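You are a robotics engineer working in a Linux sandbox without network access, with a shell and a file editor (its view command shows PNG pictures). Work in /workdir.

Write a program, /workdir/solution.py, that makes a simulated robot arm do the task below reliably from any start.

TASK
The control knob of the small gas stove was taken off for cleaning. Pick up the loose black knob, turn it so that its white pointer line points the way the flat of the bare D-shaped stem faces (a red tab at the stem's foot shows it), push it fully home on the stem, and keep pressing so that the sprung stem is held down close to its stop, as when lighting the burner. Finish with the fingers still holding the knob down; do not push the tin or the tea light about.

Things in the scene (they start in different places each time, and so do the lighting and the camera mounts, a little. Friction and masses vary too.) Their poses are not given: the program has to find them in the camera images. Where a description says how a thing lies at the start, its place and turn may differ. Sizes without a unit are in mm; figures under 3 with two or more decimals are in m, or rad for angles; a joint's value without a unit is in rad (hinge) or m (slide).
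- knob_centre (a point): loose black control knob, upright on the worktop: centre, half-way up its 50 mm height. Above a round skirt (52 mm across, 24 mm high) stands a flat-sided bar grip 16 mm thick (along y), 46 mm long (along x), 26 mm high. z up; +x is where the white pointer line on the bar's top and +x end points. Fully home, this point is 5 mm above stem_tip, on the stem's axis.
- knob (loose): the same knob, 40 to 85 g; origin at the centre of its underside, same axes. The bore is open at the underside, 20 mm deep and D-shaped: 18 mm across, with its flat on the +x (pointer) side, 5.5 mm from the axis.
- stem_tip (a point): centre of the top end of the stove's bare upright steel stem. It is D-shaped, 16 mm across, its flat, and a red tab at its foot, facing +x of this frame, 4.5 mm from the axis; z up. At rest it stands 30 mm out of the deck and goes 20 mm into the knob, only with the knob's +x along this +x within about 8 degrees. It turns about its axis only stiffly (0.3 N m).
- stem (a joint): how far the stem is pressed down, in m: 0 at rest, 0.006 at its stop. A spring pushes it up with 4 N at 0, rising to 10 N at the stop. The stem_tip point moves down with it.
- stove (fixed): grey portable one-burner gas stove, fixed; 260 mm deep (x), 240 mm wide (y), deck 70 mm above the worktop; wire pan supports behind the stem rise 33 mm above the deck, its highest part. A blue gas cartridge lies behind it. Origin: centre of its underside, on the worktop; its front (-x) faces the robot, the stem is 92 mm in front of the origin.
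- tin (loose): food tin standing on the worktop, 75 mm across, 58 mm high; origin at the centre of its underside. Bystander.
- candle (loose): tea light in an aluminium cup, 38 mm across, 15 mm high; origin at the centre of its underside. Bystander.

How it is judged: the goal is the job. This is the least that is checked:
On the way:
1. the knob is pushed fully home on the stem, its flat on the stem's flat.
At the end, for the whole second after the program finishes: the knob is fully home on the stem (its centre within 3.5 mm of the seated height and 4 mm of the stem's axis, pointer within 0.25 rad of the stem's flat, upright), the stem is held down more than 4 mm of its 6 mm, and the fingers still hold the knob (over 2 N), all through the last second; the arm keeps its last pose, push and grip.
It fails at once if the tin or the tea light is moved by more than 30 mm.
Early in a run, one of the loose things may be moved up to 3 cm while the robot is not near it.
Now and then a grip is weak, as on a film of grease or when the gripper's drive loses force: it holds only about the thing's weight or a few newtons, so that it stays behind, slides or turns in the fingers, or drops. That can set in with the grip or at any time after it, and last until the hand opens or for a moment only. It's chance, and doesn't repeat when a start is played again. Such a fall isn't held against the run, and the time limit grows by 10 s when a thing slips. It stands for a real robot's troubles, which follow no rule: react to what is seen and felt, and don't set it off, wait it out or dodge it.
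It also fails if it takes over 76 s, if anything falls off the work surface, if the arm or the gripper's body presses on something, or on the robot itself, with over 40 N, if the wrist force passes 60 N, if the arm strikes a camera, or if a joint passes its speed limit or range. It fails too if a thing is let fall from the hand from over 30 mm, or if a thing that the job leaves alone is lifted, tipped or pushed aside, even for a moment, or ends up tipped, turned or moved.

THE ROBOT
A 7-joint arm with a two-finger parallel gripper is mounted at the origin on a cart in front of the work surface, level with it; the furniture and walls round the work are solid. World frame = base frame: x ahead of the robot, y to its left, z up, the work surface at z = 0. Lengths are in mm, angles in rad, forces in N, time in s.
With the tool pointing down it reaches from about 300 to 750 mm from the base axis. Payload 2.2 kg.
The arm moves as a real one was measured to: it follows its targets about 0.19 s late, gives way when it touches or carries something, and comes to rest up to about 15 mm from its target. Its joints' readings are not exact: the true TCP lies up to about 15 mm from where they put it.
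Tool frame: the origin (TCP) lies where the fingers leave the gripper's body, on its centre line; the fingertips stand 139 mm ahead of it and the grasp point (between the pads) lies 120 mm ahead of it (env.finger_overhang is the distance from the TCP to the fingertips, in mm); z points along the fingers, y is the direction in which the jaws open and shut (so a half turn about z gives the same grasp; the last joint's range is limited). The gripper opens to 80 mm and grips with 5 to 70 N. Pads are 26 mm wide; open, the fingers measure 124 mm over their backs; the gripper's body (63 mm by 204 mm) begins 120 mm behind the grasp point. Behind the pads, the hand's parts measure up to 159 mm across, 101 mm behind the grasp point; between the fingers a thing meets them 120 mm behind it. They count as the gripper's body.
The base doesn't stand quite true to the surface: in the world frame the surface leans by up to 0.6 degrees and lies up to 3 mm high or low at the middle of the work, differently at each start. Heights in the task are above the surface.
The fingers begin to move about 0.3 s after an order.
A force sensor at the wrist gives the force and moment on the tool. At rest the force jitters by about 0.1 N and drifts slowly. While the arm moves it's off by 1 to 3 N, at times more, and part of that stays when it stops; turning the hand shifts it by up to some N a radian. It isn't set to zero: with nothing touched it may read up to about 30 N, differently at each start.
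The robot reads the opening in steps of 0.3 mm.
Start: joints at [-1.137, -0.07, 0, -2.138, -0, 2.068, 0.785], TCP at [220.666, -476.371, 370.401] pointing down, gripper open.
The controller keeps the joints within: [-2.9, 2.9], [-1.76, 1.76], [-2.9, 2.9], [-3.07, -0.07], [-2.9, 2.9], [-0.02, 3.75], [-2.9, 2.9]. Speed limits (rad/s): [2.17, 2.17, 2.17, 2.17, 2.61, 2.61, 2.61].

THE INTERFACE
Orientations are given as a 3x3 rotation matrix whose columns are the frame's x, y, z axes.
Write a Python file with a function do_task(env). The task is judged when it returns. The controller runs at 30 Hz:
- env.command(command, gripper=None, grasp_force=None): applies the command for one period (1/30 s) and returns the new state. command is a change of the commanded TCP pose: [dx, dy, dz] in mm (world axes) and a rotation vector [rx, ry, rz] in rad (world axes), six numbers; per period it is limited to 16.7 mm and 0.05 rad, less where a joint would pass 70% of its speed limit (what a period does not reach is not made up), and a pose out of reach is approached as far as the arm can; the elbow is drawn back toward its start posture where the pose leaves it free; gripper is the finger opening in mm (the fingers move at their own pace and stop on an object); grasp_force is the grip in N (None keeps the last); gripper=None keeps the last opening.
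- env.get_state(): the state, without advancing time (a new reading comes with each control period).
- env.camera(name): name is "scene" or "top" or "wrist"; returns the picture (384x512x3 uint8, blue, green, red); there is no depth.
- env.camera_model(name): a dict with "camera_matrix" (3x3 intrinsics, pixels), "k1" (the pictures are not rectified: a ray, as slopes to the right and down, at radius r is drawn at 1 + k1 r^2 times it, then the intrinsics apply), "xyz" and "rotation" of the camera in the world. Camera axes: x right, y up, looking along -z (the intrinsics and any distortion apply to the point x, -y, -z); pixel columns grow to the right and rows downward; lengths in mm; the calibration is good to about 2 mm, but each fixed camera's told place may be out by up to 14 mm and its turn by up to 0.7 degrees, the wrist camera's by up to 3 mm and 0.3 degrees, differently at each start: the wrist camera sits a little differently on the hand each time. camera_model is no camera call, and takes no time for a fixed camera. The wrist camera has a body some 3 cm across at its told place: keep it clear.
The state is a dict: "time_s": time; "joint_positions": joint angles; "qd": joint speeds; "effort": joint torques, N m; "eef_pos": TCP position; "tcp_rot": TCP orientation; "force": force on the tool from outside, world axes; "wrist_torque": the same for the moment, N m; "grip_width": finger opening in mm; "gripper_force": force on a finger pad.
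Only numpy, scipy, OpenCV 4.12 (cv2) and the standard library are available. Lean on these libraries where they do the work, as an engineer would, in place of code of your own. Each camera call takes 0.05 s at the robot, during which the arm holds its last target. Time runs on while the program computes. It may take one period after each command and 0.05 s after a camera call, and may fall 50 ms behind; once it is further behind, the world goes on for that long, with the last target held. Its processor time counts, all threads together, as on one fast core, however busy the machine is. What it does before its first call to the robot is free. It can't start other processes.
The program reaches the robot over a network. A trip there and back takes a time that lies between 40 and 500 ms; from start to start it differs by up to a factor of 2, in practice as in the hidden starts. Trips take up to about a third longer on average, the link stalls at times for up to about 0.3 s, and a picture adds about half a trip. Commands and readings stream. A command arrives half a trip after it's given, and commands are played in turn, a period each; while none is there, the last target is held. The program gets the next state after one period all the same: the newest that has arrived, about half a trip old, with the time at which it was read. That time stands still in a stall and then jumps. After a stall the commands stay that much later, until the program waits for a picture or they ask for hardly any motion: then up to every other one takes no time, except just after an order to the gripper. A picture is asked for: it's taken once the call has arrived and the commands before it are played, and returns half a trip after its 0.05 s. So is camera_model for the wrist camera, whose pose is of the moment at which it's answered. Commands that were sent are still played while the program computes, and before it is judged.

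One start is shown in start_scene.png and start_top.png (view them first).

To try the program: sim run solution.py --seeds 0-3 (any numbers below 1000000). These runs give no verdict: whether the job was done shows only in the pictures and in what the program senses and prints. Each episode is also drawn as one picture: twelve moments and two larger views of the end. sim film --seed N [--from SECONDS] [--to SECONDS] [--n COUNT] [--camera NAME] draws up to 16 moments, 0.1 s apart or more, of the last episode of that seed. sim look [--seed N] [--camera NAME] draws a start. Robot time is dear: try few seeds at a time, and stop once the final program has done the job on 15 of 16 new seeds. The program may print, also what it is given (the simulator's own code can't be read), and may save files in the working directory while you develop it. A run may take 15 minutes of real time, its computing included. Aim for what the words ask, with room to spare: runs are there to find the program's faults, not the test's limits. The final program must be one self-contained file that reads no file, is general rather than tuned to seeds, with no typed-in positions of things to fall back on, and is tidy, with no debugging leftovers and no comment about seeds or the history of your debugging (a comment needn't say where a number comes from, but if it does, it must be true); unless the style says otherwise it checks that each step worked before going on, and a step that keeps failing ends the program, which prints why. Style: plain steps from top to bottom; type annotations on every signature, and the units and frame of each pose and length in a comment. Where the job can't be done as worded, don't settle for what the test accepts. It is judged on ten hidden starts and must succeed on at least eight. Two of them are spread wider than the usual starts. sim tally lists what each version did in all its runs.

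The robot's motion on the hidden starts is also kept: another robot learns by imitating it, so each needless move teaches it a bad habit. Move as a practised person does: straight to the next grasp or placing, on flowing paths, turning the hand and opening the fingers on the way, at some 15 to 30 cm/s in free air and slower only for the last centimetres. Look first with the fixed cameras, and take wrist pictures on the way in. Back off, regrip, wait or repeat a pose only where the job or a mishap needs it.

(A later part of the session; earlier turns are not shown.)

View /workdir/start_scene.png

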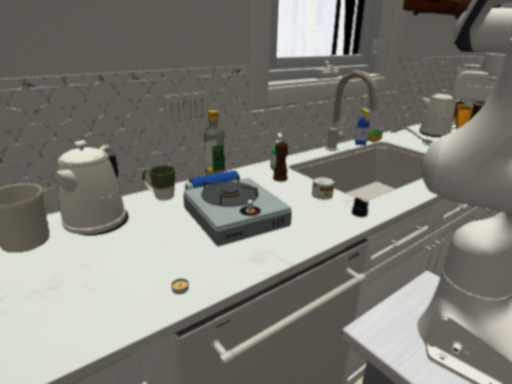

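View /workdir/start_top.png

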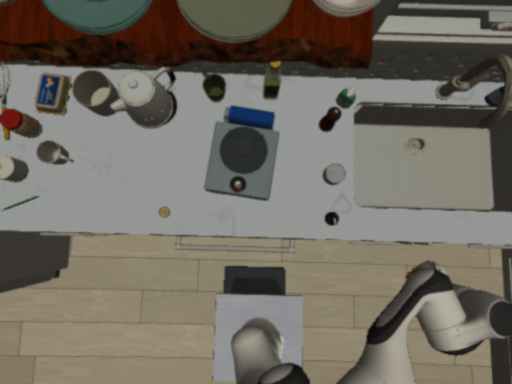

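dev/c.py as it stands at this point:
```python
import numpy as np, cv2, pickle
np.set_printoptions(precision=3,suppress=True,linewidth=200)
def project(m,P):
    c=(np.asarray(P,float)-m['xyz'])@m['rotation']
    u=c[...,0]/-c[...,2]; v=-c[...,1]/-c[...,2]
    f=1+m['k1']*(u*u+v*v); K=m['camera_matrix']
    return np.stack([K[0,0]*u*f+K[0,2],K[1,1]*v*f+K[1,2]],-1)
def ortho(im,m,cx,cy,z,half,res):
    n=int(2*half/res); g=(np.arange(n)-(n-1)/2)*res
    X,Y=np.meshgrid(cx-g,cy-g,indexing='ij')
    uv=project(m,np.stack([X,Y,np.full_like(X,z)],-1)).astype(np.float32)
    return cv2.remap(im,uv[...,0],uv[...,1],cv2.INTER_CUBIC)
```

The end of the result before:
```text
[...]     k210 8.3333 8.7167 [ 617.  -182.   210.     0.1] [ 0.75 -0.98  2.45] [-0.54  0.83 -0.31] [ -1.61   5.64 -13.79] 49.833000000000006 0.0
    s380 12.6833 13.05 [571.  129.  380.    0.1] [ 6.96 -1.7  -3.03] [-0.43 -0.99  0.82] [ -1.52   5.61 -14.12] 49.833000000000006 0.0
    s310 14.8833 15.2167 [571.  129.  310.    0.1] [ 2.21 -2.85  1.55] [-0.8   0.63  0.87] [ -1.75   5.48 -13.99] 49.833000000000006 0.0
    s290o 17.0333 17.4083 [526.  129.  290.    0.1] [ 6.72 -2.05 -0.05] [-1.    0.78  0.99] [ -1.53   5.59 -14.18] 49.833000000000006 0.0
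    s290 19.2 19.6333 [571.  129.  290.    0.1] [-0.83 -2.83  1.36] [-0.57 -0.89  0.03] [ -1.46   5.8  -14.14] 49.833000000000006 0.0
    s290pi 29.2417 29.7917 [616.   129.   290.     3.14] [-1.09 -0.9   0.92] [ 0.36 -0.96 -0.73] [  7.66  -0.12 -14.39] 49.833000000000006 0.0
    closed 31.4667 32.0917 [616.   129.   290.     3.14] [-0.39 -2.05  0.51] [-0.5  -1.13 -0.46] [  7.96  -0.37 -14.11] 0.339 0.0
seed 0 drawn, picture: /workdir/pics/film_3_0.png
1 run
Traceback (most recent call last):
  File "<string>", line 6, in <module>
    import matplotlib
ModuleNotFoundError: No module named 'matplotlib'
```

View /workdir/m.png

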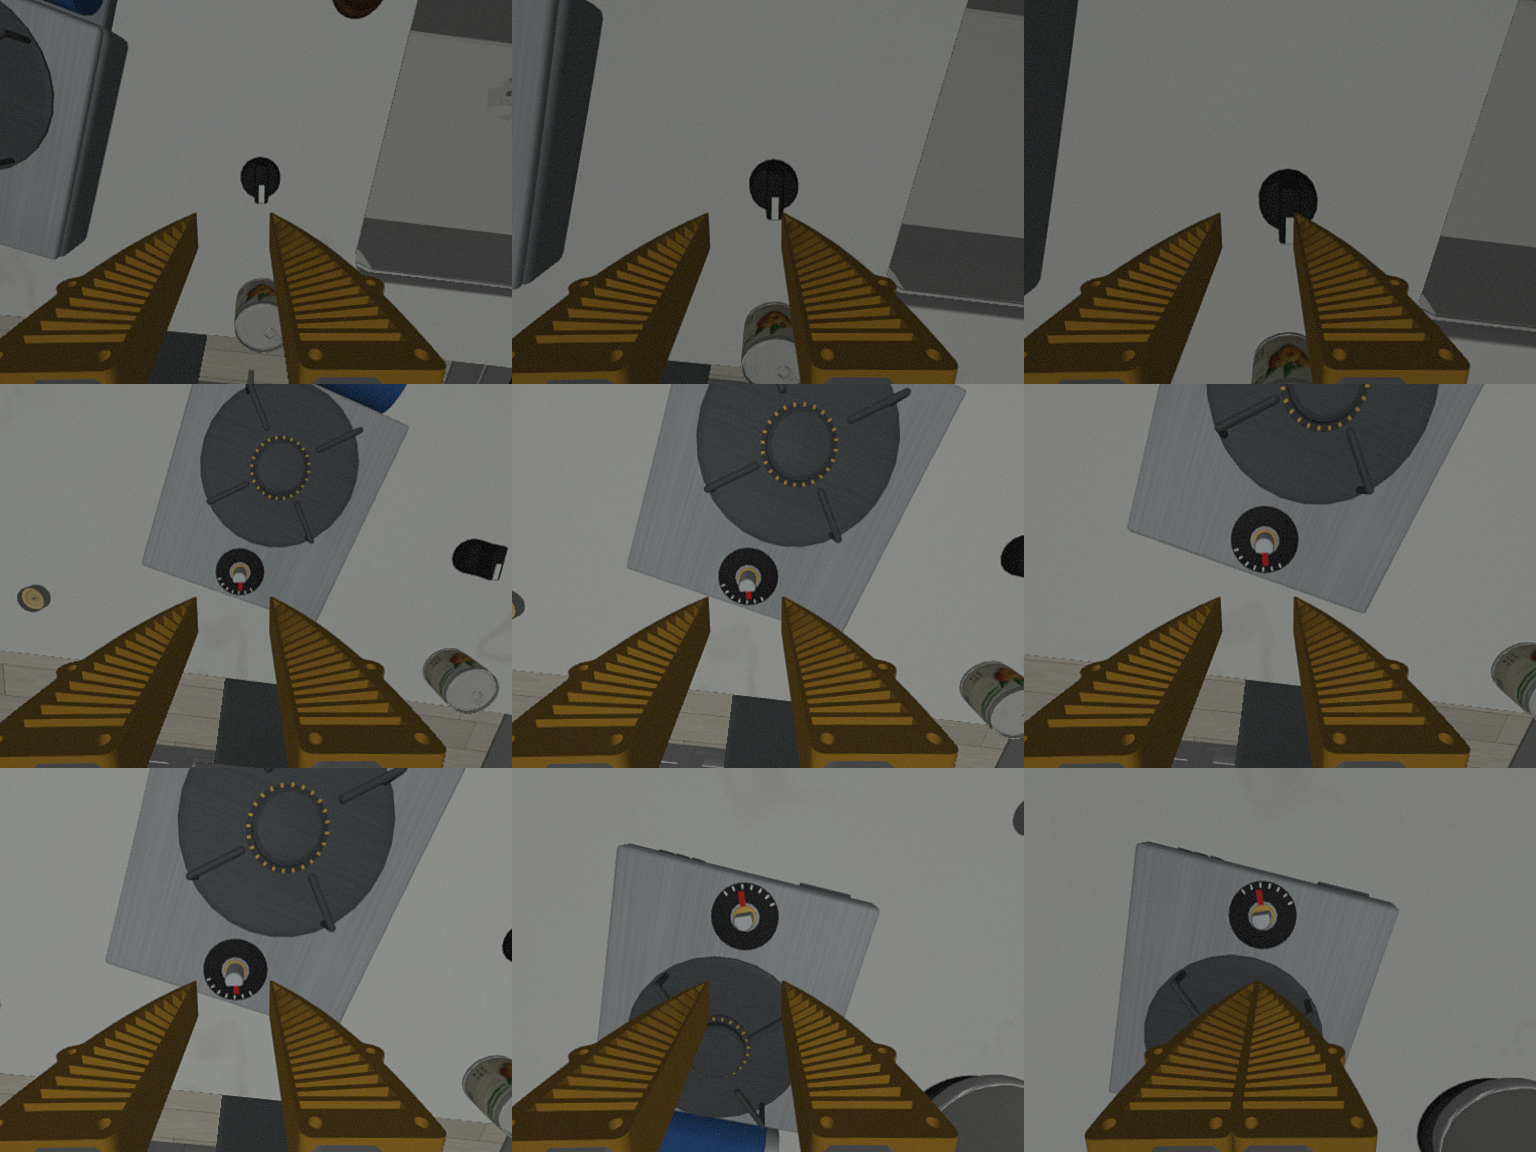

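```bash
cd /workdir/dev; python3 -c "
from c import *
from scipy.spatial.transform import Rotation as Rot
log,pics,top=pickle.load(open('p1.pkl','rb'))
def crop(i,u,v): return cv2.resize(np.clip(pics[i][1][v-45:v+45,u-45:u+45]*1.7,0,255).astype(np.uint8),None,fx=5,fy=5,interpolation=cv2.INTER_NEAREST)
cv2.imwrite('../m.png',np.vstack([np.hstack([crop(0,260,180),crop(1,262,188),crop(2,264,205)]),np.hstack([crop(5,240,155),crop(6,235,200),crop(7,233,148)])]))
for p in pics:
    s=p[3];m=p[2]; print(p[0],(m['xyz']-s['eef_pos'])@s['tcp_rot'], (s['tcp_rot'].T@m['rotation']).ravel().round(5).tolist())
for c,s in log[::4]:
    print('%.2f'%s['time_s'],c,s['eef_pos']-c[:3],s['force'],s['grip_width'])
"
```

View /workdir/m.png

```text
k330 [ 77.259  12.162 -46.198] [0.00057, 0.96535, 0.26096, 1.0, -4e-05, -0.00204, -0.00195, 0.26096, -0.96535]
k260 [ 77.187  12.211 -46.182] [0.00026, 0.96543, 0.26066, 1.0, 1e-05, -0.00103, -0.00099, 0.26066, -0.96543]
k210 [ 77.166  12.219 -46.192] [0.00026, 0.96544, 0.26064, 1.0, -4e-05, -0.00086, -0.00082, 0.26064, -0.96544]
s380 [ 77.142  12.208 -46.23 ] [0.00028, 0.96546, 0.26054, 1.0, 4e-05, -0.00124, -0.0012, 0.26054, -0.96546]
s310 [ 77.142  12.207 -46.232] [0.0003, 0.96546, 0.26054, 1.0, -1e-05, -0.00112, -0.00108, 0.26054, -0.96546]
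s290o [ 77.153  12.257 -46.243] [0.00019, 0.96547, 0.26052, 1.0, 3e-05, -0.00085, -0.00083, 0.26052, -0.96547]
s290 [ 77.152  12.273 -46.231] [0.00023, 0.96546, 0.26054, 1.0, 1e-05, -0.00092, -0.00089, 0.26054, -0.96546]
s290pi [ 77.146  12.412 -46.181] [0.00065, 0.9654, 0.26077, 1.0, -0.00069, 3e-05, 0.00021, 0.26077, -0.9654]
closed [ 77.156  12.308 -46.224] [0.00022, 0.96546, 0.26054, 1.0, -1e-05, -0.0008, -0.00077, 0.26054, -0.96546]
0.26 [ 220.812 -476.263  370.386   -1.137] [ 0.002 -0.321  0.954] [  4.321   8.457 -14.007] 80.343
0.40 [ 224.2   -473.746  370.041   -1.126] [-3.387 -2.83   1.283] [  4.349   8.365 -13.967] 80.343
0.54 [ 231.763 -468.129  369.27    -1.102] [-10.958  -8.452   2.064] [  4.316   8.319 -14.047] 80.343
0.65 [ 243.085 -459.72   368.116   -1.067] [-21.892 -16.679   3.229] [  4.025   8.512 -13.889] 80.343
0.81 [ 257.746 -448.83   366.621   -1.021] [-32.268 -25.563   4.71 ] [  2.943   7.98  -14.231] 75.597
0.94 [ 275.331 -435.77   364.829   -0.966] [-40.728 -34.131   6.444] [  3.673   7.46  -14.812] 63.054
1.06 [ 295.42  -420.848  362.781   -0.904] [-51.004 -43.595   7.867] [  3.525   8.941 -13.908] 52.545
1.21 [ 317.598 -404.376  360.52    -0.834] [-57.264 -49.759   7.868] [  4.407   9.486 -14.519] 50.172000000000004
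1.32 [ 341.445 -386.664  358.089   -0.76 ] [-65.49  -56.566   8.085] [  1.999   8.528 -14.497] 50.172000000000004
1.47 [ 366.545 -368.021  355.531   -0.682] [-68.892 -59.103   8.248] [  3.18    8.159 -14.506] 49.833000000000006
1.59 [ 392.48  -348.759  352.887   -0.601] [-74.148 -62.196   9.253] [  2.072   9.53  -13.351] 49.833000000000006
1.73 [ 418.833 -329.185  350.201   -0.518] [-76.088 -61.569  10.756] [  3.455   9.38  -14.119] 49.833000000000006
1.87 [ 445.186 -309.612  347.514   -0.436] [-79.157 -60.373  12.928] [  2.719   7.848 -13.788] 49.833000000000006
1.99 [ 471.121 -290.35   344.87    -0.355] [-83.229 -59.14   13.728] [  1.853   8.762 -13.566] 49.833000000000006
2.11 [ 496.221 -271.707  342.312   -0.277] [-87.963 -58.364  13.054] [  0.97    8.553 -13.698] 49.833000000000006
2.26 [ 520.068 -253.995  339.881   -0.203] [-84.376 -52.407  12.192] [  1.396   8.704 -12.766] 49.833000000000006
2.40 [ 542.246 -237.523  337.62    -0.133] [-79.977 -47.777  12.189] [  0.287   7.418 -15.134] 49.833000000000006
2.55 [ 562.335 -222.601  335.572   -0.071] [-72.523 -41.903  11.72 ] [ -0.429   7.456 -13.958] 49.833000000000006
2.67 [ 579.92  -209.541  333.78    -0.016] [-68.037 -38.828  11.183] [  0.067   7.596 -14.593] 49.833000000000006
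2.79 [ 594.581 -198.651  332.285    0.03 ] [-63.098 -35.702  10.352] [ -0.027   7.372 -15.37 ] 49.833000000000006
2.94 [ 605.903 -190.242  331.131    0.065] [-51.056 -27.93    8.617] [  0.246   7.629 -14.397] 49.833000000000006
3.08 [ 613.466 -184.625  330.36     0.089] [-38.994 -20.398   6.781] [ -0.187   8.042 -13.217] 49.833000000000006
3.21 [ 616.854 -182.108  330.015    0.1  ] [-27.729 -12.917   5.039] [ -1.68    5.373 -14.156] 49.833000000000006
3.35 [ 617.  -182.   330.     0.1] [-14.984  -3.874   3.253] [ -1.648   4.907 -14.044] 49.833000000000006
3.48 [ 617.  -182.   330.     0.1] [-6.961  1.388  2.224] [ -1.381   6.465 -14.54 ] 49.833000000000006
3.59 [ 617.  -182.   330.     0.1] [-2.672  3.223  1.501] [ -1.629   6.346 -14.279] 49.833000000000006
3.75 [ 617.  -182.   330.     0.1] [-0.92   2.291  1.009] [ -1.585   5.824 -14.551] 49.833000000000006
3.87 [ 617.  -182.   330.     0.1] [-0.866  1.134  1.068] [ -1.516   5.654 -14.286] 49.833000000000006
3.98 [ 617.  -182.   330.     0.1] [-0.791  0.555  1.107] [ -1.938   5.776 -13.983] 49.833000000000006
4.69 [ 617.    -182.     326.992    0.1  ] [-0.397  0.012  3.679] [ -1.799   5.708 -14.272] 49.833000000000006
4.82 [ 617.    -182.     315.609    0.1  ] [-0.427 -0.103 15.083] [ -1.717   5.797 -14.378] 49.833000000000006
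4.96 [ 617.    -182.     299.365    0.1  ] [-0.481 -0.272 31.185] [ -1.721   5.849 -14.035] 49.833000000000006
5.10 [ 617.    -182.     282.148    0.1  ] [-0.585 -0.561 45.151] [ -2.491   5.827 -14.22 ] 49.833000000000006
5.22 [ 617.    -182.     267.849    0.1  ] [-0.789 -0.465 50.584] [ -0.763   4.627 -13.663] 49.833000000000006
5.37 [ 617.    -182.     260.354    0.1  ] [ 0.027 -0.568 42.913] [ -1.956   5.672 -13.41 ] 49.833000000000006
5.49 [ 617.  -182.   260.     0.1] [ 0.552 -0.675 26.9  ] [ -2.038   5.057 -13.294] 49.833000000000006
5.62 [ 617.  -182.   260.     0.1] [ 0.673 -0.709 11.321] [ -2.256   5.965 -14.505] 49.833000000000006
5.73 [ 617.  -182.   260.     0.1] [ 0.7   -0.851  3.711] [ -0.906   5.262 -13.862] 49.833000000000006
5.89 [ 617.  -182.   260.     0.1] [ 0.9   -1.004  1.632] [ -1.595   5.509 -13.611] 49.833000000000006
6.03 [ 617.  -182.   260.     0.1] [ 1.01  -1.086  1.558] [ -1.568   5.824 -13.861] 49.833000000000006
6.17 [ 617.  -182.   260.     0.1] [ 1.044 -1.118  1.423] [ -1.833   5.864 -13.934] 49.833000000000006
6.85 [ 617.    -182.     257.852    0.1  ] [ 1.114 -1.093  3.226] [ -1.474   5.861 -13.911] 49.833000000000006
6.97 [ 617.    -182.     249.721    0.1  ] [ 1.074 -1.169 11.324] [ -1.744   5.836 -14.019] 49.833000000000006
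7.12 [ 617.    -182.     238.118    0.1  ] [ 1.123 -1.243 22.957] [ -1.775   5.905 -13.88 ] 49.833000000000006
7.25 [ 617.   -182.    225.82    0.1 ] [ 1.19  -1.366 34.509] [ -1.701   6.062 -13.987] 49.833000000000006
7.38 [ 617.    -182.     215.606    0.1  ] [ 0.935 -1.211 39.631] [ -1.232   5.832 -13.552] 49.833000000000006
7.53 [ 617.    -182.     210.253    0.1  ] [ 0.596 -0.907 33.011] [ -1.434   6.334 -13.848] 49.833000000000006
7.63 [ 617.  -182.   210.     0.1] [ 0.444 -0.838 22.638] [ -2.023   5.785 -14.453] 49.833000000000006
7.78 [ 617.  -182.   210.     0.1] [ 0.422 -0.884  9.733] [ -1.261   6.434 -14.603] 49.833000000000006
7.92 [ 617.  -182.   210.     0.1] [ 0.567 -1.026  3.34 ] [ -1.667   6.398 -13.899] 49.833000000000006
8.04 [ 617.  -182.   210.     0.1] [ 0.592 -1.056  2.587] [ -1.782   5.756 -13.746] 49.833000000000006
8.19 [ 617.  -182.   210.     0.1] [ 0.716 -1.006  2.586] [ -1.586   5.826 -13.69 ] 49.833000000000006
8.30 [ 617.  -182.   210.     0.1] [ 0.746 -0.955  2.54 ] [ -1.48    5.687 -13.968] 49.833000000000006
8.98 [ 617.   -182.    213.36    0.1 ] [ 0.761 -0.911 -0.943] [ -1.684   5.618 -13.796] 49.833000000000006
9.11 [ 617.    -182.     226.551    0.1  ] [  0.737  -0.981 -14.143] [ -1.736   5.62  -13.858] 49.833000000000006
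9.24 [ 617.    -182.     246.569    0.1  ] [  0.755  -0.969 -34.123] [ -1.7     5.689 -13.876] 49.833000000000006
9.38 [ 617.  -182.   270.     0.1] [  0.963  -1.059 -56.66 ] [ -1.785   5.62  -14.427] 49.833000000000006
9.51 [ 617.    -182.     293.431    0.1  ] [  2.867  -1.7   -72.803] [ -2.238   5.877 -15.168] 49.833000000000006
9.66 [ 617.    -182.     313.449    0.1  ] [  4.703  -2.478 -72.726] [ -0.559   4.546 -14.013] 49.833000000000006
9.78 [ 617.   -182.    326.64    0.1 ] [  5.021  -2.663 -63.297] [ -1.632   5.912 -14.184] 49.833000000000006
9.93 [ 616.962 -181.744  330.041    0.1  ] [  4.568  -2.787 -40.675] [ -1.937   6.371 -14.884] 49.833000000000006
10.06 [ 616.095 -175.881  330.984    0.1  ] [  4.807  -8.4   -20.135] [ -1.439   7.135 -13.578] 49.833000000000006
10.19 [ 614.206 -163.107  333.038    0.1  ] [  6.212 -20.974  -7.588] [ -2.035   6.757 -13.099] 49.833000000000006
10.32 [ 611.457 -144.527  336.025    0.1  ] [  8.802 -38.948  -5.641] [ -1.879   4.985 -13.766] 49.833000000000006
10.46 [ 608.014 -121.248  339.767    0.1  ] [ 13.072 -58.068  -9.345] [ -1.625   5.346 -14.781] 49.833000000000006
10.57 [604.039 -94.376 344.087   0.1  ] [ 18.674 -76.46  -13.341] [ -1.622   4.427 -13.588] 49.833000000000006
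10.72 [599.697 -65.015 348.808   0.1  ] [ 23.577 -86.955 -15.98 ] [ -0.67    4.256 -13.816] 49.833000000000006
10.86 [595.15  -34.272 353.75    0.1  ] [ 26.649 -93.533 -17.169] [ -2.44    4.011 -14.676] 49.833000000000006
10.97 [590.562  -3.253 358.738   0.1  ] [ 28.606 -99.719 -17.87 ] [ -1.364   4.609 -13.871] 49.833000000000006
11.12 [586.096  26.937 363.591   0.1  ] [ 28.566 -97.35  -17.013] [ -2.588   4.033 -14.571] 49.833000000000006
11.25 [581.917  55.192 368.134   0.1  ] [ 27.726 -93.839 -16.17 ] [ -1.497   6.277 -13.571] 49.833000000000006
11.39 [578.188  80.406 372.188   0.1  ] [ 25.759 -85.207 -14.632] [ -1.935   5.127 -14.432] 49.833000000000006
11.50 [575.071 101.474 375.575   0.1  ] [ 24.492 -81.109 -13.88 ] [ -1.712   5.087 -17.073] 49.833000000000006
11.63 [572.732 117.289 378.117   0.1  ] [ 21.623 -67.707 -11.606] [ -1.869   4.8   -12.212] 49.833000000000006
11.78 [571.333 126.745 379.637   0.1  ] [ 18.003 -49.527  -8.688] [ -2.005   4.837 -13.262] 49.833000000000006
11.93 [571.  129.  380.    0.1] [ 13.358 -27.788  -5.723] [ -0.706   4.827 -13.594] 49.833000000000006
12.05 [571.  129.  380.    0.1] [  9.892 -13.036  -3.999] [ -1.809   6.381 -15.116] 49.833000000000006
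12.19 [571.  129.  380.    0.1] [ 7.347 -2.983 -2.931] [ -1.89    5.644 -14.109] 49.833000000000006
12.32 [571.  129.  380.    0.1] [ 6.527  0.18  -2.66 ] [ -1.98    6.225 -14.037] 49.833000000000006
12.44 [571.  129.  380.    0.1] [ 6.634 -0.34  -2.662] [ -2.219   6.023 -13.874] 49.833000000000006
12.57 [571.  129.  380.    0.1] [ 6.907 -1.585 -2.776] [ -1.565   5.927 -14.048] 49.833000000000006
13.30 [571.    129.    379.646   0.1  ] [ 6.946 -1.668 -2.664] [ -1.546   5.556 -14.312] 49.833000000000006
13.43 [571.    129.    372.151   0.1  ] [ 6.948 -1.695  4.797] [ -1.589   5.704 -14.01 ] 49.833000000000006
13.57 [571.    129.    357.852   0.1  ] [ 6.957 -1.735 19.075] [ -1.616   5.613 -14.201] 49.833000000000006
13.71 [571.    129.    340.635   0.1  ] [ 6.968 -1.835 36.237] [ -1.64    5.592 -13.883] 49.833000000000006
13.84 [571.    129.    324.391   0.1  ] [ 5.291 -2.242 49.262] [ -2.126   5.171 -13.062] 49.833000000000006
13.97 [571.    129.    313.008   0.1  ] [ 2.526 -2.806 50.105] [ -3.221   5.634 -11.211] 49.833000000000006
14.11 [571.  129.  310.    0.1] [ 1.89  -2.735 36.336] [ -1.554   5.795 -12.94 ] 49.833000000000006
14.25 [571.  129.  310.    0.1] [ 1.841 -2.76  17.5  ] [ -1.382   5.261 -14.754] 49.833000000000006
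14.38 [571.  129.  310.    0.1] [ 1.847 -2.829  5.758] [ -1.522   4.75  -14.373] 49.833000000000006
14.52 [571.  129.  310.    0.1] [ 1.981 -2.882  1.631] [ -1.676   5.654 -14.203] 49.833000000000006
14.65 [571.  129.  310.    0.1] [ 2.131 -2.818  1.663] [ -1.764   5.395 -13.979] 49.833000000000006
14.78 [571.  129.  310.    0.1] [ 2.14  -2.723  1.642] [ -1.631   5.469 -13.823] 49.833000000000006
15.44 [570.772 129.    309.899   0.1  ] [ 2.411 -2.778  1.647] [ -1.869   5.464 -13.897] 49.833000000000006
15.60 [565.954 129.    307.758   0.1  ] [ 7.244 -2.817  3.776] [ -1.793   5.225 -13.886] 49.833000000000006
15.73 [556.762 129.    303.672   0.1  ] [16.436 -2.83   7.851] [ -1.727   5.497 -13.921] 49.833000000000006
15.83 [545.694 129.    298.753   0.1  ] [27.487 -2.794 12.739] [ -1.579   5.539 -13.803] 49.833000000000006
15.98 [535.251 129.    294.112   0.1  ] [36.512 -2.211 14.803] [ -1.148   5.655 -13.519] 49.833000000000006
16.12 [527.934 129.    290.859   0.1  ] [38.226 -1.412 12.055] [ -0.698   5.583 -13.511] 49.833000000000006
16.26 [526.  129.  290.    0.1] [30.26  -0.651  6.252] [ -1.314   5.083 -14.529] 49.833000000000006
16.38 [526.  129.  290.    0.1] [20.619 -0.366  1.855] [ -2.628   4.93  -14.272] 49.833000000000006
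16.52 [526.  129.  290.    0.1] [12.212 -0.547 -0.707] [ -2.133   6.393 -13.913] 49.833000000000006
16.66 [526.  129.  290.    0.1] [ 7.808 -1.185 -0.843] [ -2.126   5.763 -13.901] 49.833000000000006
16.80 [526.  129.  290.    0.1] [ 6.789 -1.791 -0.111] [ -1.646   5.725 -14.008] 49.833000000000006
16.93 [526.  129.  290.    0.1] [ 6.768 -2.107  0.066] [ -1.443   5.559 -14.172] 49.833000000000006
17.65 [526.228 129.    290.      0.1  ] [ 6.502 -2.024 -0.043] [ -1.701   5.466 -14.246] 49.833000000000006
17.78 [531.046 129.    290.      0.1  ] [ 1.687 -2.069 -0.059] [ -1.669   5.494 -14.165] 49.833000000000006
17.93 [540.238 129.    290.      0.1  ] [-7.497 -2.055 -0.036] [ -1.673   5.649 -14.082] 49.833000000000006
18.07 [551.306 129.    290.      0.1  ] [-18.31   -2.337   0.031] [ -1.612   5.923 -13.904] 49.833000000000006
18.20 [561.749 129.    290.      0.1  ] [-28.064  -3.182   0.403] [ -2.185   5.112 -14.874] 49.833000000000006
18.34 [569.066 129.    290.      0.1  ] [-31.17   -4.22    2.981] [ -2.36    5.399 -13.402] 49.833000000000006
18.38 [571.  129.  290.    0.1] [-31.226  -4.371   3.676] [ -1.558   5.94  -12.898] 49.833000000000006
18.60 [571.  129.  290.    0.1] [-14.652  -4.244   5.089] [ -2.505   6.468 -14.023] 49.833000000000006
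18.72 [571.  129.  290.    0.1] [-7.914 -3.866  3.493] [ -1.356   5.796 -14.101] 49.833000000000006
18.87 [571.  129.  290.    0.1] [-2.868 -3.35   1.682] [ -1.66    6.192 -14.465] 49.833000000000006
19.01 [571.  129.  290.    0.1] [-1.205 -3.088  1.059] [ -1.596   5.291 -14.451] 49.833000000000006
19.11 [571.  129.  290.    0.1] [-0.972 -2.939  1.148] [ -1.637   5.312 -14.062] 49.833000000000006
19.88 [571.148 129.148 290.      0.1  ] [-0.973 -2.944  1.356] [ -1.632   5.64  -14.083] 49.833000000000006
19.97 [572.852 130.852 290.      0.1  ] [-2.679 -4.661  1.36 ] [ -1.429   5.592 -13.995] 49.833000000000006
20.13 [573.  131.  290.    0.1] [-2.827 -4.806  1.343] [ -1.549   5.646 -14.076] 49.833000000000006
20.25 [573.  131.  290.    0.1] [-2.632 -4.559  1.56 ] [ -1.739   5.529 -14.265] 49.833000000000006
20.38 [573.  131.  290.    0.1] [-1.809 -3.53   1.926] [ -1.491   5.538 -14.063] 49.833000000000006
20.52 [573.  131.  290.    0.1] [-1.229 -2.919  1.88 ] [ -1.507   5.41  -14.12 ] 49.833000000000006
20.67 [573.  131.  290.    0.1] [-1.04  -2.914  1.64 ] [ -1.343   5.619 -14.342] 49.833000000000006
20.81 [573.519 131.519 290.      0.1  ] [-1.493 -3.577  1.563] [ -1.61    5.575 -14.205] 49.833000000000006
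20.92 [575.  133.  290.    0.1] [-2.957 -5.079  1.574] [ -1.678   5.658 -14.209] 49.833000000000006
21.07 [575.  133.  290.    0.1] [-2.92  -5.049  1.626] [ -1.533   5.491 -14.212] 49.833000000000006
21.17 [575.  133.  290.    0.1] [-2.553 -4.662  1.765] [ -1.363   5.489 -13.98 ] 49.833000000000006
21.33 [575.  133.  290.    0.1] [-1.391 -3.383  1.884] [ -1.39    5.896 -14.019] 49.833000000000006
21.48 [575.  133.  290.    0.1] [-0.917 -2.973  1.625] [ -1.736   5.847 -13.965] 49.833000000000006
21.60 [575.  133.  290.    0.1] [-0.754 -3.128  1.47 ] [ -1.53    5.808 -14.059] 49.833000000000006
21.72 [576.  134.  290.    0.1] [-1.705 -4.201  1.459] [ -1.54    5.839 -14.153] 49.833000000000006
21.88 [577.  135.  290.    0.1] [-2.672 -5.185  1.522] [ -1.659   5.746 -14.358] 49.833000000000006
22.01 [577.  135.  290.    0.1] [-2.64  -5.117  1.506] [ -1.689   5.952 -14.089] 49.833000000000006
22.14 [577.  135.  290.    0.1] [-1.861 -4.355  1.757] [ -1.391   5.899 -14.224] 49.833000000000006
22.15 [577.  135.  290.    0.1] [-1.803 -4.258  1.77 ] [ -1.699   5.84  -14.497] 49.833000000000006
22.41 [577.  135.  290.    0.1] [-0.637 -3.133  1.483] [ -1.632   5.869 -14.257] 49.833000000000006
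22.53 [577.  135.  290.    0.1] [-0.502 -3.228  1.365] [ -1.618   5.856 -14.155] 49.833000000000006
22.67 [575.519 133.519 290.      0.1  ] [ 1.016 -1.819  1.348] [ -1.799   5.655 -14.145] 49.833000000000006
22.80 [575.  133.  290.    0.1] [ 1.558 -1.313  1.393] [ -1.642   5.826 -14.261] 49.833000000000006
22.93 [575.  133.  290.    0.1] [ 1.584 -1.396  1.416] [ -1.695   6.038 -13.988] 49.833000000000006
23.07 [575.  133.  290.    0.1] [ 1.742 -2.12   1.388] [ -2.031   5.53  -13.726] 49.833000000000006
23.19 [575.  133.  290.    0.1] [ 1.866 -2.619  1.395] [ -1.847   5.551 -14.223] 49.833000000000006
23.33 [575.  133.  290.    0.1] [ 1.858 -2.661  1.387] [ -1.748   5.751 -14.16 ] 49.833000000000006
23.47 [574.852 132.852 290.      0.1  ] [ 2.022 -2.485  1.413] [ -1.766   5.595 -14.167] 49.833000000000006
23.61 [573.148 131.148 290.      0.1  ] [ 3.716 -0.778  1.429] [ -1.734   5.746 -14.179] 49.833000000000006
23.72 [573.  131.  290.    0.1] [ 3.852 -0.597  1.375] [ -1.812   5.787 -14.109] 49.833000000000006
23.88 [573.  131.  290.    0.1] [ 3.925 -0.942  1.384] [ -1.695   5.723 -13.932] 49.833000000000006
23.97 [573.  131.  290.    0.1] [ 4.059 -1.462  1.422] [ -1.549   5.641 -14.337] 49.833000000000006
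24.06 [573.  131.  290.    0.1] [ 4.132 -1.825  1.399] [ -1.733   5.746 -14.601] 49.833000000000006
24.06 [573.  131.  290.    0.1] [ 4.132 -1.825  1.399] [ -1.733   5.746 -14.601] 49.833000000000006
24.41 [572.481 130.481 290.      0.1  ] [ 4.682 -1.471  1.389] [ -1.668   5.828 -14.309] 49.833000000000006
24.52 [571.  129.  290.    0.1] [6.157 0.023 1.373] [ -1.611   5.686 -14.316] 49.833000000000006
24.65 [571.  129.  290.    0.1] [6.173 0.052 1.41 ] [ -1.725   5.727 -14.267] 49.833000000000006
24.78 [571.  129.  290.    0.1] [ 6.211 -0.218  1.396] [ -1.994   5.819 -14.26 ] 49.833000000000006
24.93 [571.  129.  290.    0.1] [ 6.314 -0.96   1.357] [ -1.828   5.783 -14.348] 49.833000000000006
25.07 [571.  129.  290.    0.1] [ 6.374 -1.242  1.339] [ -1.626   5.614 -14.274] 49.833000000000006
25.21 [571.  129.  290.    0.1] [ 6.382 -1.268  1.371] [ -1.664   5.81  -14.137] 49.833000000000006
25.32 [571.129 129.    290.      0.109] [ 6.25  -1.265  1.378] [ -1.706   5.785 -14.272] 49.833000000000006
25.48 [571.683 129.    290.      0.146] [ 5.69  -1.258  1.355] [ -1.585   5.829 -14.371] 49.833000000000006
25.60 [572.637 129.    290.      0.211] [ 4.737 -1.278  1.335] [ -1.684   5.589 -14.293] 49.833000000000006
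25.73 [573.953 129.    290.      0.299] [ 3.423 -1.266  1.345] [ -2.381   5.882 -13.782] 49.833000000000006
25.87 [575.59 129.   290.     0.41] [ 1.786 -1.266  1.341] [ -1.593   5.34  -14.191] 49.833000000000006
26.01 [577.511 129.    290.      0.54 ] [-0.138 -1.25   1.333] [ -2.557   4.896 -13.674] 49.833000000000006
26.12 [579.676 129.    290.      0.686] [-2.303 -1.253  1.356] [ -1.521   3.997 -13.795] 49.833000000000006
26.27 [582.047 129.    290.      0.846] [-4.679 -1.2    1.349] [ -2.574   4.377 -14.407] 49.833000000000006
26.40 [584.583 129.    290.      1.018] [-7.168 -1.001  1.446] [ -1.562   2.123 -14.029] 49.833000000000006
26.50 [587.246 129.    290.      1.198] [-9.2   -0.883  1.717] [ -2.572   3.172 -13.687] 49.833000000000006
26.66 [589.997 129.    290.      1.383] [-9.665 -0.811  2.087] [ -2.564   3.719 -13.36 ] 49.833000000000006
26.77 [592.797 129.    290.      1.573] [-10.527  -0.75    2.106] [ -2.625   0.292 -14.468] 49.833000000000006
26.92 [595.607 129.    290.      1.762] [-10.449  -0.509   2.036] [ -1.775   0.963 -14.633] 49.833000000000006
26.92 [598.387 129.    290.      1.95 ] [-13.229  -0.509   2.036] [ -1.775   0.963 -14.633] 49.833000000000006
27.20 [601.099 129.    290.      2.133] [-10.339  -0.035   1.992] [ -1.346  -1.856 -13.688] 49.833000000000006
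27.34 [603.704 129.    290.      2.309] [-11.319  -0.284   1.662] [  0.175  -1.102 -14.452] 49.833000000000006
27.47 [606.162 129.    290.      2.475] [-12.715   0.631   1.691] [  0.237  -1.145 -13.297] 49.833000000000006
27.61 [608.434 129.    290.      2.629] [-12.869   1.203   2.033] [  1.821  -2.008 -13.424] 49.833000000000006
27.73 [610.482 129.    290.      2.767] [-12.673   1.014   2.155] [  1.591  -2.293 -14.734] 49.833000000000006
27.86 [612.266 129.    290.      2.888] [-11.809   0.706   2.061] [  2.947  -3.192 -13.988] 49.833000000000006
27.98 [613.748 129.    290.      2.988] [-10.887   0.606   1.915] [  4.466  -3.041 -14.536] 49.833000000000006
28.12 [614.888 129.    290.      3.065] [-9.525  0.6    1.773] [  5.247  -1.518 -13.793] 49.833000000000006
28.27 [615.647 129.    290.      3.116] [-8.045  0.669  1.622] [  4.492  -1.928 -14.817] 49.833000000000006
28.41 [615.985 129.    290.      3.139] [-6.349  0.661  1.595] [  5.769  -2.517 -13.587] 49.833000000000006
28.42 [616.   129.   290.     3.14] [-6.259  0.628  1.573] [  5.318  -1.973 -13.299] 49.833000000000006
28.42 [616.   129.   290.     3.14] [-6.259  0.628  1.573] [  5.318  -1.973 -13.299] 49.833000000000006
28.78 [616.   129.   290.     3.14] [-2.648  0.752  1.347] [  6.915  -1.013 -13.773] 49.833000000000006
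28.93 [616.   129.   290.     3.14] [-1.999  0.826  1.265] [  7.874  -0.59  -14.102] 49.833000000000006
29.07 [616.   129.   290.     3.14] [-1.719  0.881  1.246] [  7.974  -0.67  -14.203] 49.833000000000006
29.21 [616.   129.   290.     3.14] [-1.654  0.673  1.238] [  7.734  -0.81  -14.24 ] 49.833000000000006
30.07 [616.   129.   290.     3.14] [-1.051 -0.844  0.929] [  7.857  -0.326 -14.22 ] 49.833000000000006
30.15 [616.   129.   290.     3.14] [-1.045 -0.869  0.912] [  7.652  -0.427 -14.154] 49.833000000000006
30.35 [616.   129.   290.     3.14] [-0.993 -1.022  0.917] [  7.942  -0.26  -14.52 ] 49.833000000000006
30.48 [616.   129.   290.     3.14] [-0.955 -1.128  0.874] [  7.838  -0.362 -14.385] 49.833000000000006
30.60 [616.   129.   290.     3.14] [-0.94  -1.122  0.867] [  7.982  -0.486 -14.156] 41.696999999999996
30.74 [616.   129.   290.     3.14] [-0.864 -1.316  0.816] [  7.638  -0.03  -14.096] 27.798
30.88 [616.   129.   290.     3.14] [-0.789 -1.435  0.742] [  7.814  -0.319 -13.981] 14.238000000000001
31.01 [616.   129.   290.     3.14] [-0.736 -1.542  0.696] [  7.829  -0.276 -14.114] 2.0340000000000003
31.15 [616.   129.   290.     3.14] [-0.674 -1.627  0.665] [  7.829  -0.411 -13.976] 0.339
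31.28 [616.   129.   290.     3.14] [-0.595 -1.77   0.636] [  7.936  -0.087 -14.209] 0.339
31.41 [616.   129.   290.     3.14] [-0.56  -1.888  0.595] [  7.937  -0.392 -13.927] 0.339
```

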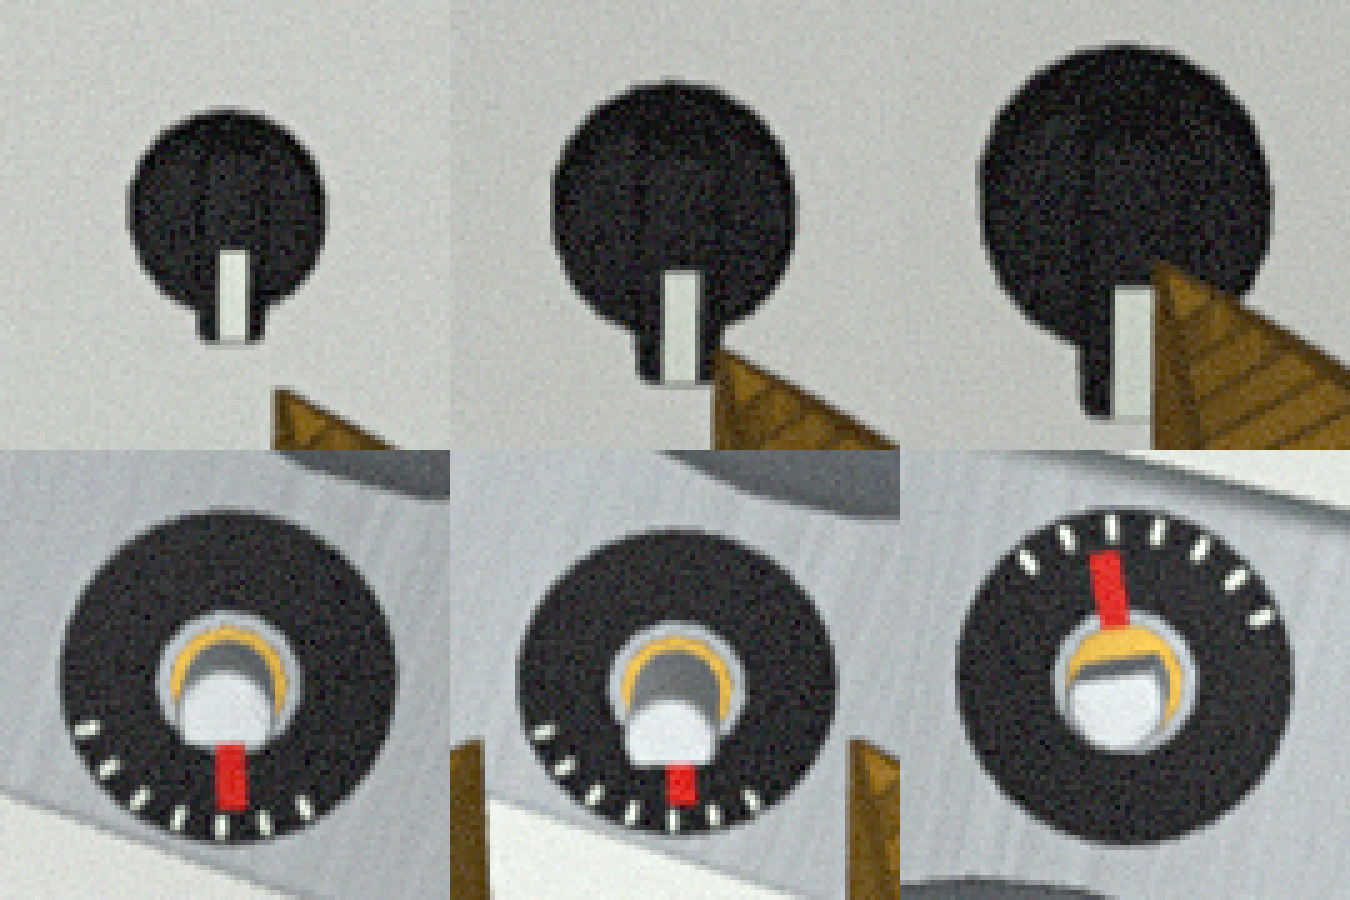

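```bash
cd /workdir; mkdir -p dev/tops; time (for s in $(seq 0 47); do f=$(sim look --seed $s --camera top | sed 's/picture: //'); mv $f dev/tops/$s.png; done); python3 -c "
import cv2,numpy as np
im=[cv2.resize(cv2.imread(f'dev/tops/{i}.png')[85:250,120:380],None,fx=1.2,fy=1.2,interpolation=cv2.INTER_CUBIC) for i in range(48)]
cv2.imwrite('m.png',np.vstack([np.hstack(im[i:i+6]) for i in range(0,48,6)]))"
```

View /workdir/m.png

```text

real	1m31.816s
user	0m1.278s
sys	0m0.380s
```

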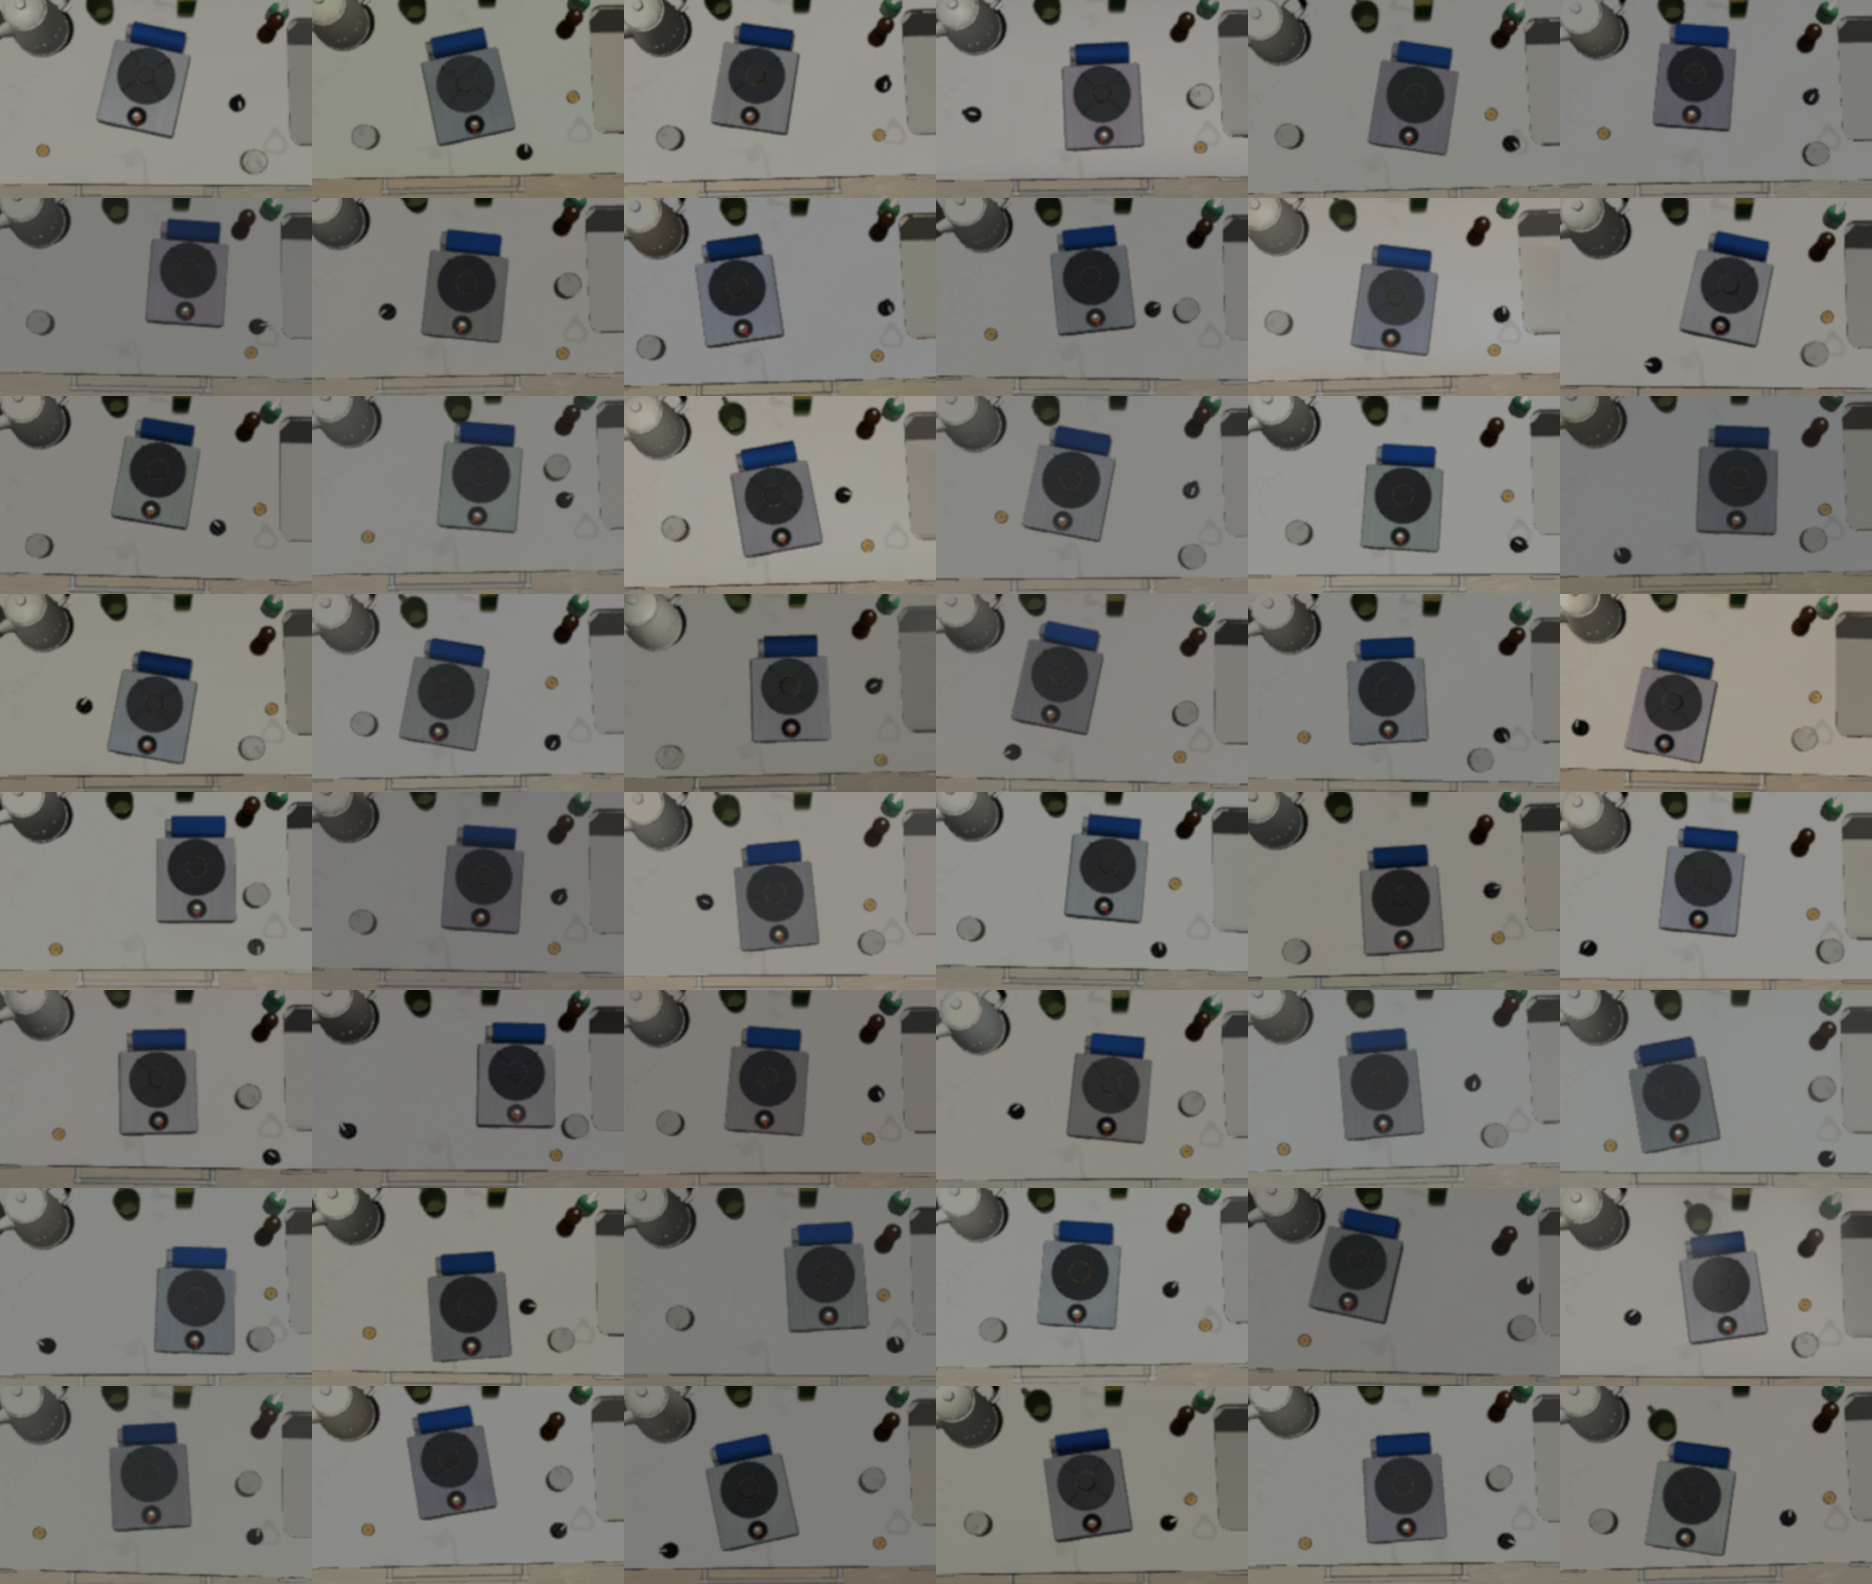

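```bash
cd /workdir/dev; cat > v0.py <<'E'
from c import *
from scipy.optimize import least_squares
from scipy.spatial.transform import Rotation as Rot
from scipy.ndimage import gaussian_filter1d
log,pics,top=pickle.load(open('p1.pkl','rb'))
def unproj(m,uv,z):
    K=m['camera_matrix']; p=cv2.undistortPoints(np.array(uv,float).reshape(-1,1,2),K,np.array([m['k1'],0,0,0])).reshape(-1,2)
    d=np.c_[p[:,0],-p[:,1],-np.ones(len(p))]@m['rotation'].T
    return m['xyz']+d*((z-m['xyz'][2])/d[:,2])[:,None]
def edges(g,uv,n,rng):
    t=np.arange(-rng,rng+.01,.25); P=(uv[:,None]+n[:,None]*t[None,:,None]).astype(np.float32)
    pr=cv2.remap(g,P[...,0],P[...,1],cv2.INTER_LINEAR); d=gaussian_filter1d(pr,2.5,axis=1,order=1,mode='nearest')*4
    i=np.clip(d.argmax(1),1,len(t)-2); r=np.arange(len(uv)); a,b,c=d[r,i-1],d[r,i],d[r,i+1]
    return uv+n*(t[i]+.25*np.clip(.5*(a-c)/(a-2*b+c-1e-9),-1,1))[:,None],b
if __name__=='__main__':
  a=np.linspace(0,2*np.pi,120,endpoint=False); C=np.c_[np.cos(a),np.sin(a),0*a]
  for i,uv0 in [(3,(240,188)),(4,(236,192)),(5,(240,155)),(6,(235,201)),(7,(233,148)),(8,(238,147))]:
    tag,im,m,s,cur=pics[i]; g=im.astype(np.float32).mean(2)
    x=np.r_[unproj(m,[uv0],70)[0],30]
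    for rng in (4,2,2):
        uv=project(m,x[:3]+C*x[3]); n=uv-project(m,x[:3]); n/=np.linalg.norm(n,axis=1)[:,None]
        e,b=edges(g,uv,n,rng)
        r=least_squares(lambda p:((project(m,p+C*30)-e)*n).sum(1),x[:3],loss='cauchy',f_scale=.3); x[:3]=r.x
    f=im.astype(float); red=np.clip(f[...,2]-f[...,:2].max(2)*1.8,0,None); v,u=np.nonzero(red>25); P=unproj(m,np.c_[u,v],x[2]+1)-x[:3]; k=np.hypot(*P.T[:2])<28; P=P[k]
    print(tag,x,'rms',np.median(abs(r.fun)),'cam',m['xyz'],'tab',P.mean(0),np.degrees(np.arctan2(*P.mean(0)[[1,0]])), np.hypot(*P.T[:2]).max(),np.hypot(*P.T[:2]).min())
    rr=np.arange(0,34,1.); uv=project(m,x[:3]+C[:,None]*rr[None,:,None]).astype(np.float32)
    print(np.median(cv2.remap(g,uv[...,0],uv[...,1],1),0).round())
E
python3 v0.py
```

```text
s380 [569.001 124.711  79.558  30.   ] rms 0.08206234438791232 cam [655.179 124.318 424.562] tab [-18.234  -2.497   1.   ] -172.2013336544774 23.336663174721043 14.120211011205631
[ 81.  79.  74.  71.  68.  66.  68.  76.  86.  94.  98. 104.  97.  64.  34.  25.  25.  25.  26.  26.  25.  26.  26.  26.  27.  27.  27.  25.  24.  37.  68.  98. 107. 107.]
s310 [568.783 125.1    80.633  30.   ] rms 0.10290018264825301 cam [651.74  123.539 356.969] tab [-19.161  -2.412   1.   ] -172.82475808816542 23.50470990772782 15.811576654761616
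[ 66.  63.  65.  66.  70.  68.  69.  77.  92.  96. 101. 110. 103.  63.  30.  25.  26.  25.  26.  26.  26.  26.  26.  26.  26.  27.  26.  26.  24.  32.  69. 104. 111. 110.]
s290o [568.904 124.643  81.457  30.   ] rms 0.08556099703238243 cam [611.397 124.61  335.185] tab [-16.856  -2.232   1.   ] -172.4582134828994 22.705352064788066 11.442025512046687
[133. 132. 131. 128. 121. 102.  80.  72.  91.  98.  99. 109. 103.  57.  27.  26.  27.  27.  28.  26.  26.  28.  27.  27.  27.  28.  28.  28.  27.  31.  68. 103. 107. 105.]
s290 [568.522 125.797  80.948  30.   ] rms 0.11382321710078971 cam [647.44  122.162 338.834] tab [-19.014  -2.516   1.   ] -172.46333740637985 22.82884561795906 15.579312719520127
[ 65.  66.  67.  68.  69.  69.  70.  78.  95.  98. 102. 113. 107.  64.  29.  27.  27.  27.  27.  27.  27.  27.  27.  26.  27.  27.  27.  28.  25.  32.  71. 108. 114. 113.]
s290pi [573.336 126.246  80.832  30.   ] rms 0.09610505530209153 cam [537.185 141.347 335.888] tab [-16.7    -2.121   1.   ] -172.76165292524135 22.861774512845418 9.968677770782744
[139. 137. 134. 135. 133. 125. 105. 105. 104. 104. 103. 113. 108.  62.  29.  27.  29.  29.  28.  29.  29.  28.  29.  28.  29.  29.  29.  28.  27.  31.  72. 111. 114. 112.]
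closed [573.301 126.986  81.048  30.   ] rms 0.09402085799890776 cam [537.682 140.403 335.096] tab [-16.469  -2.164   1.   ] -172.5146828776261 22.735544934917108 10.27730083927643
[128. 126. 126. 128. 125. 117. 100. 100.  98.  97.  95. 106.  99.  57.  27.  26.  26.  27.  27.  27.  27.  26.  26.  26.  27.  27.  26.  27.  25.  29.  67. 104. 107. 105.]
```

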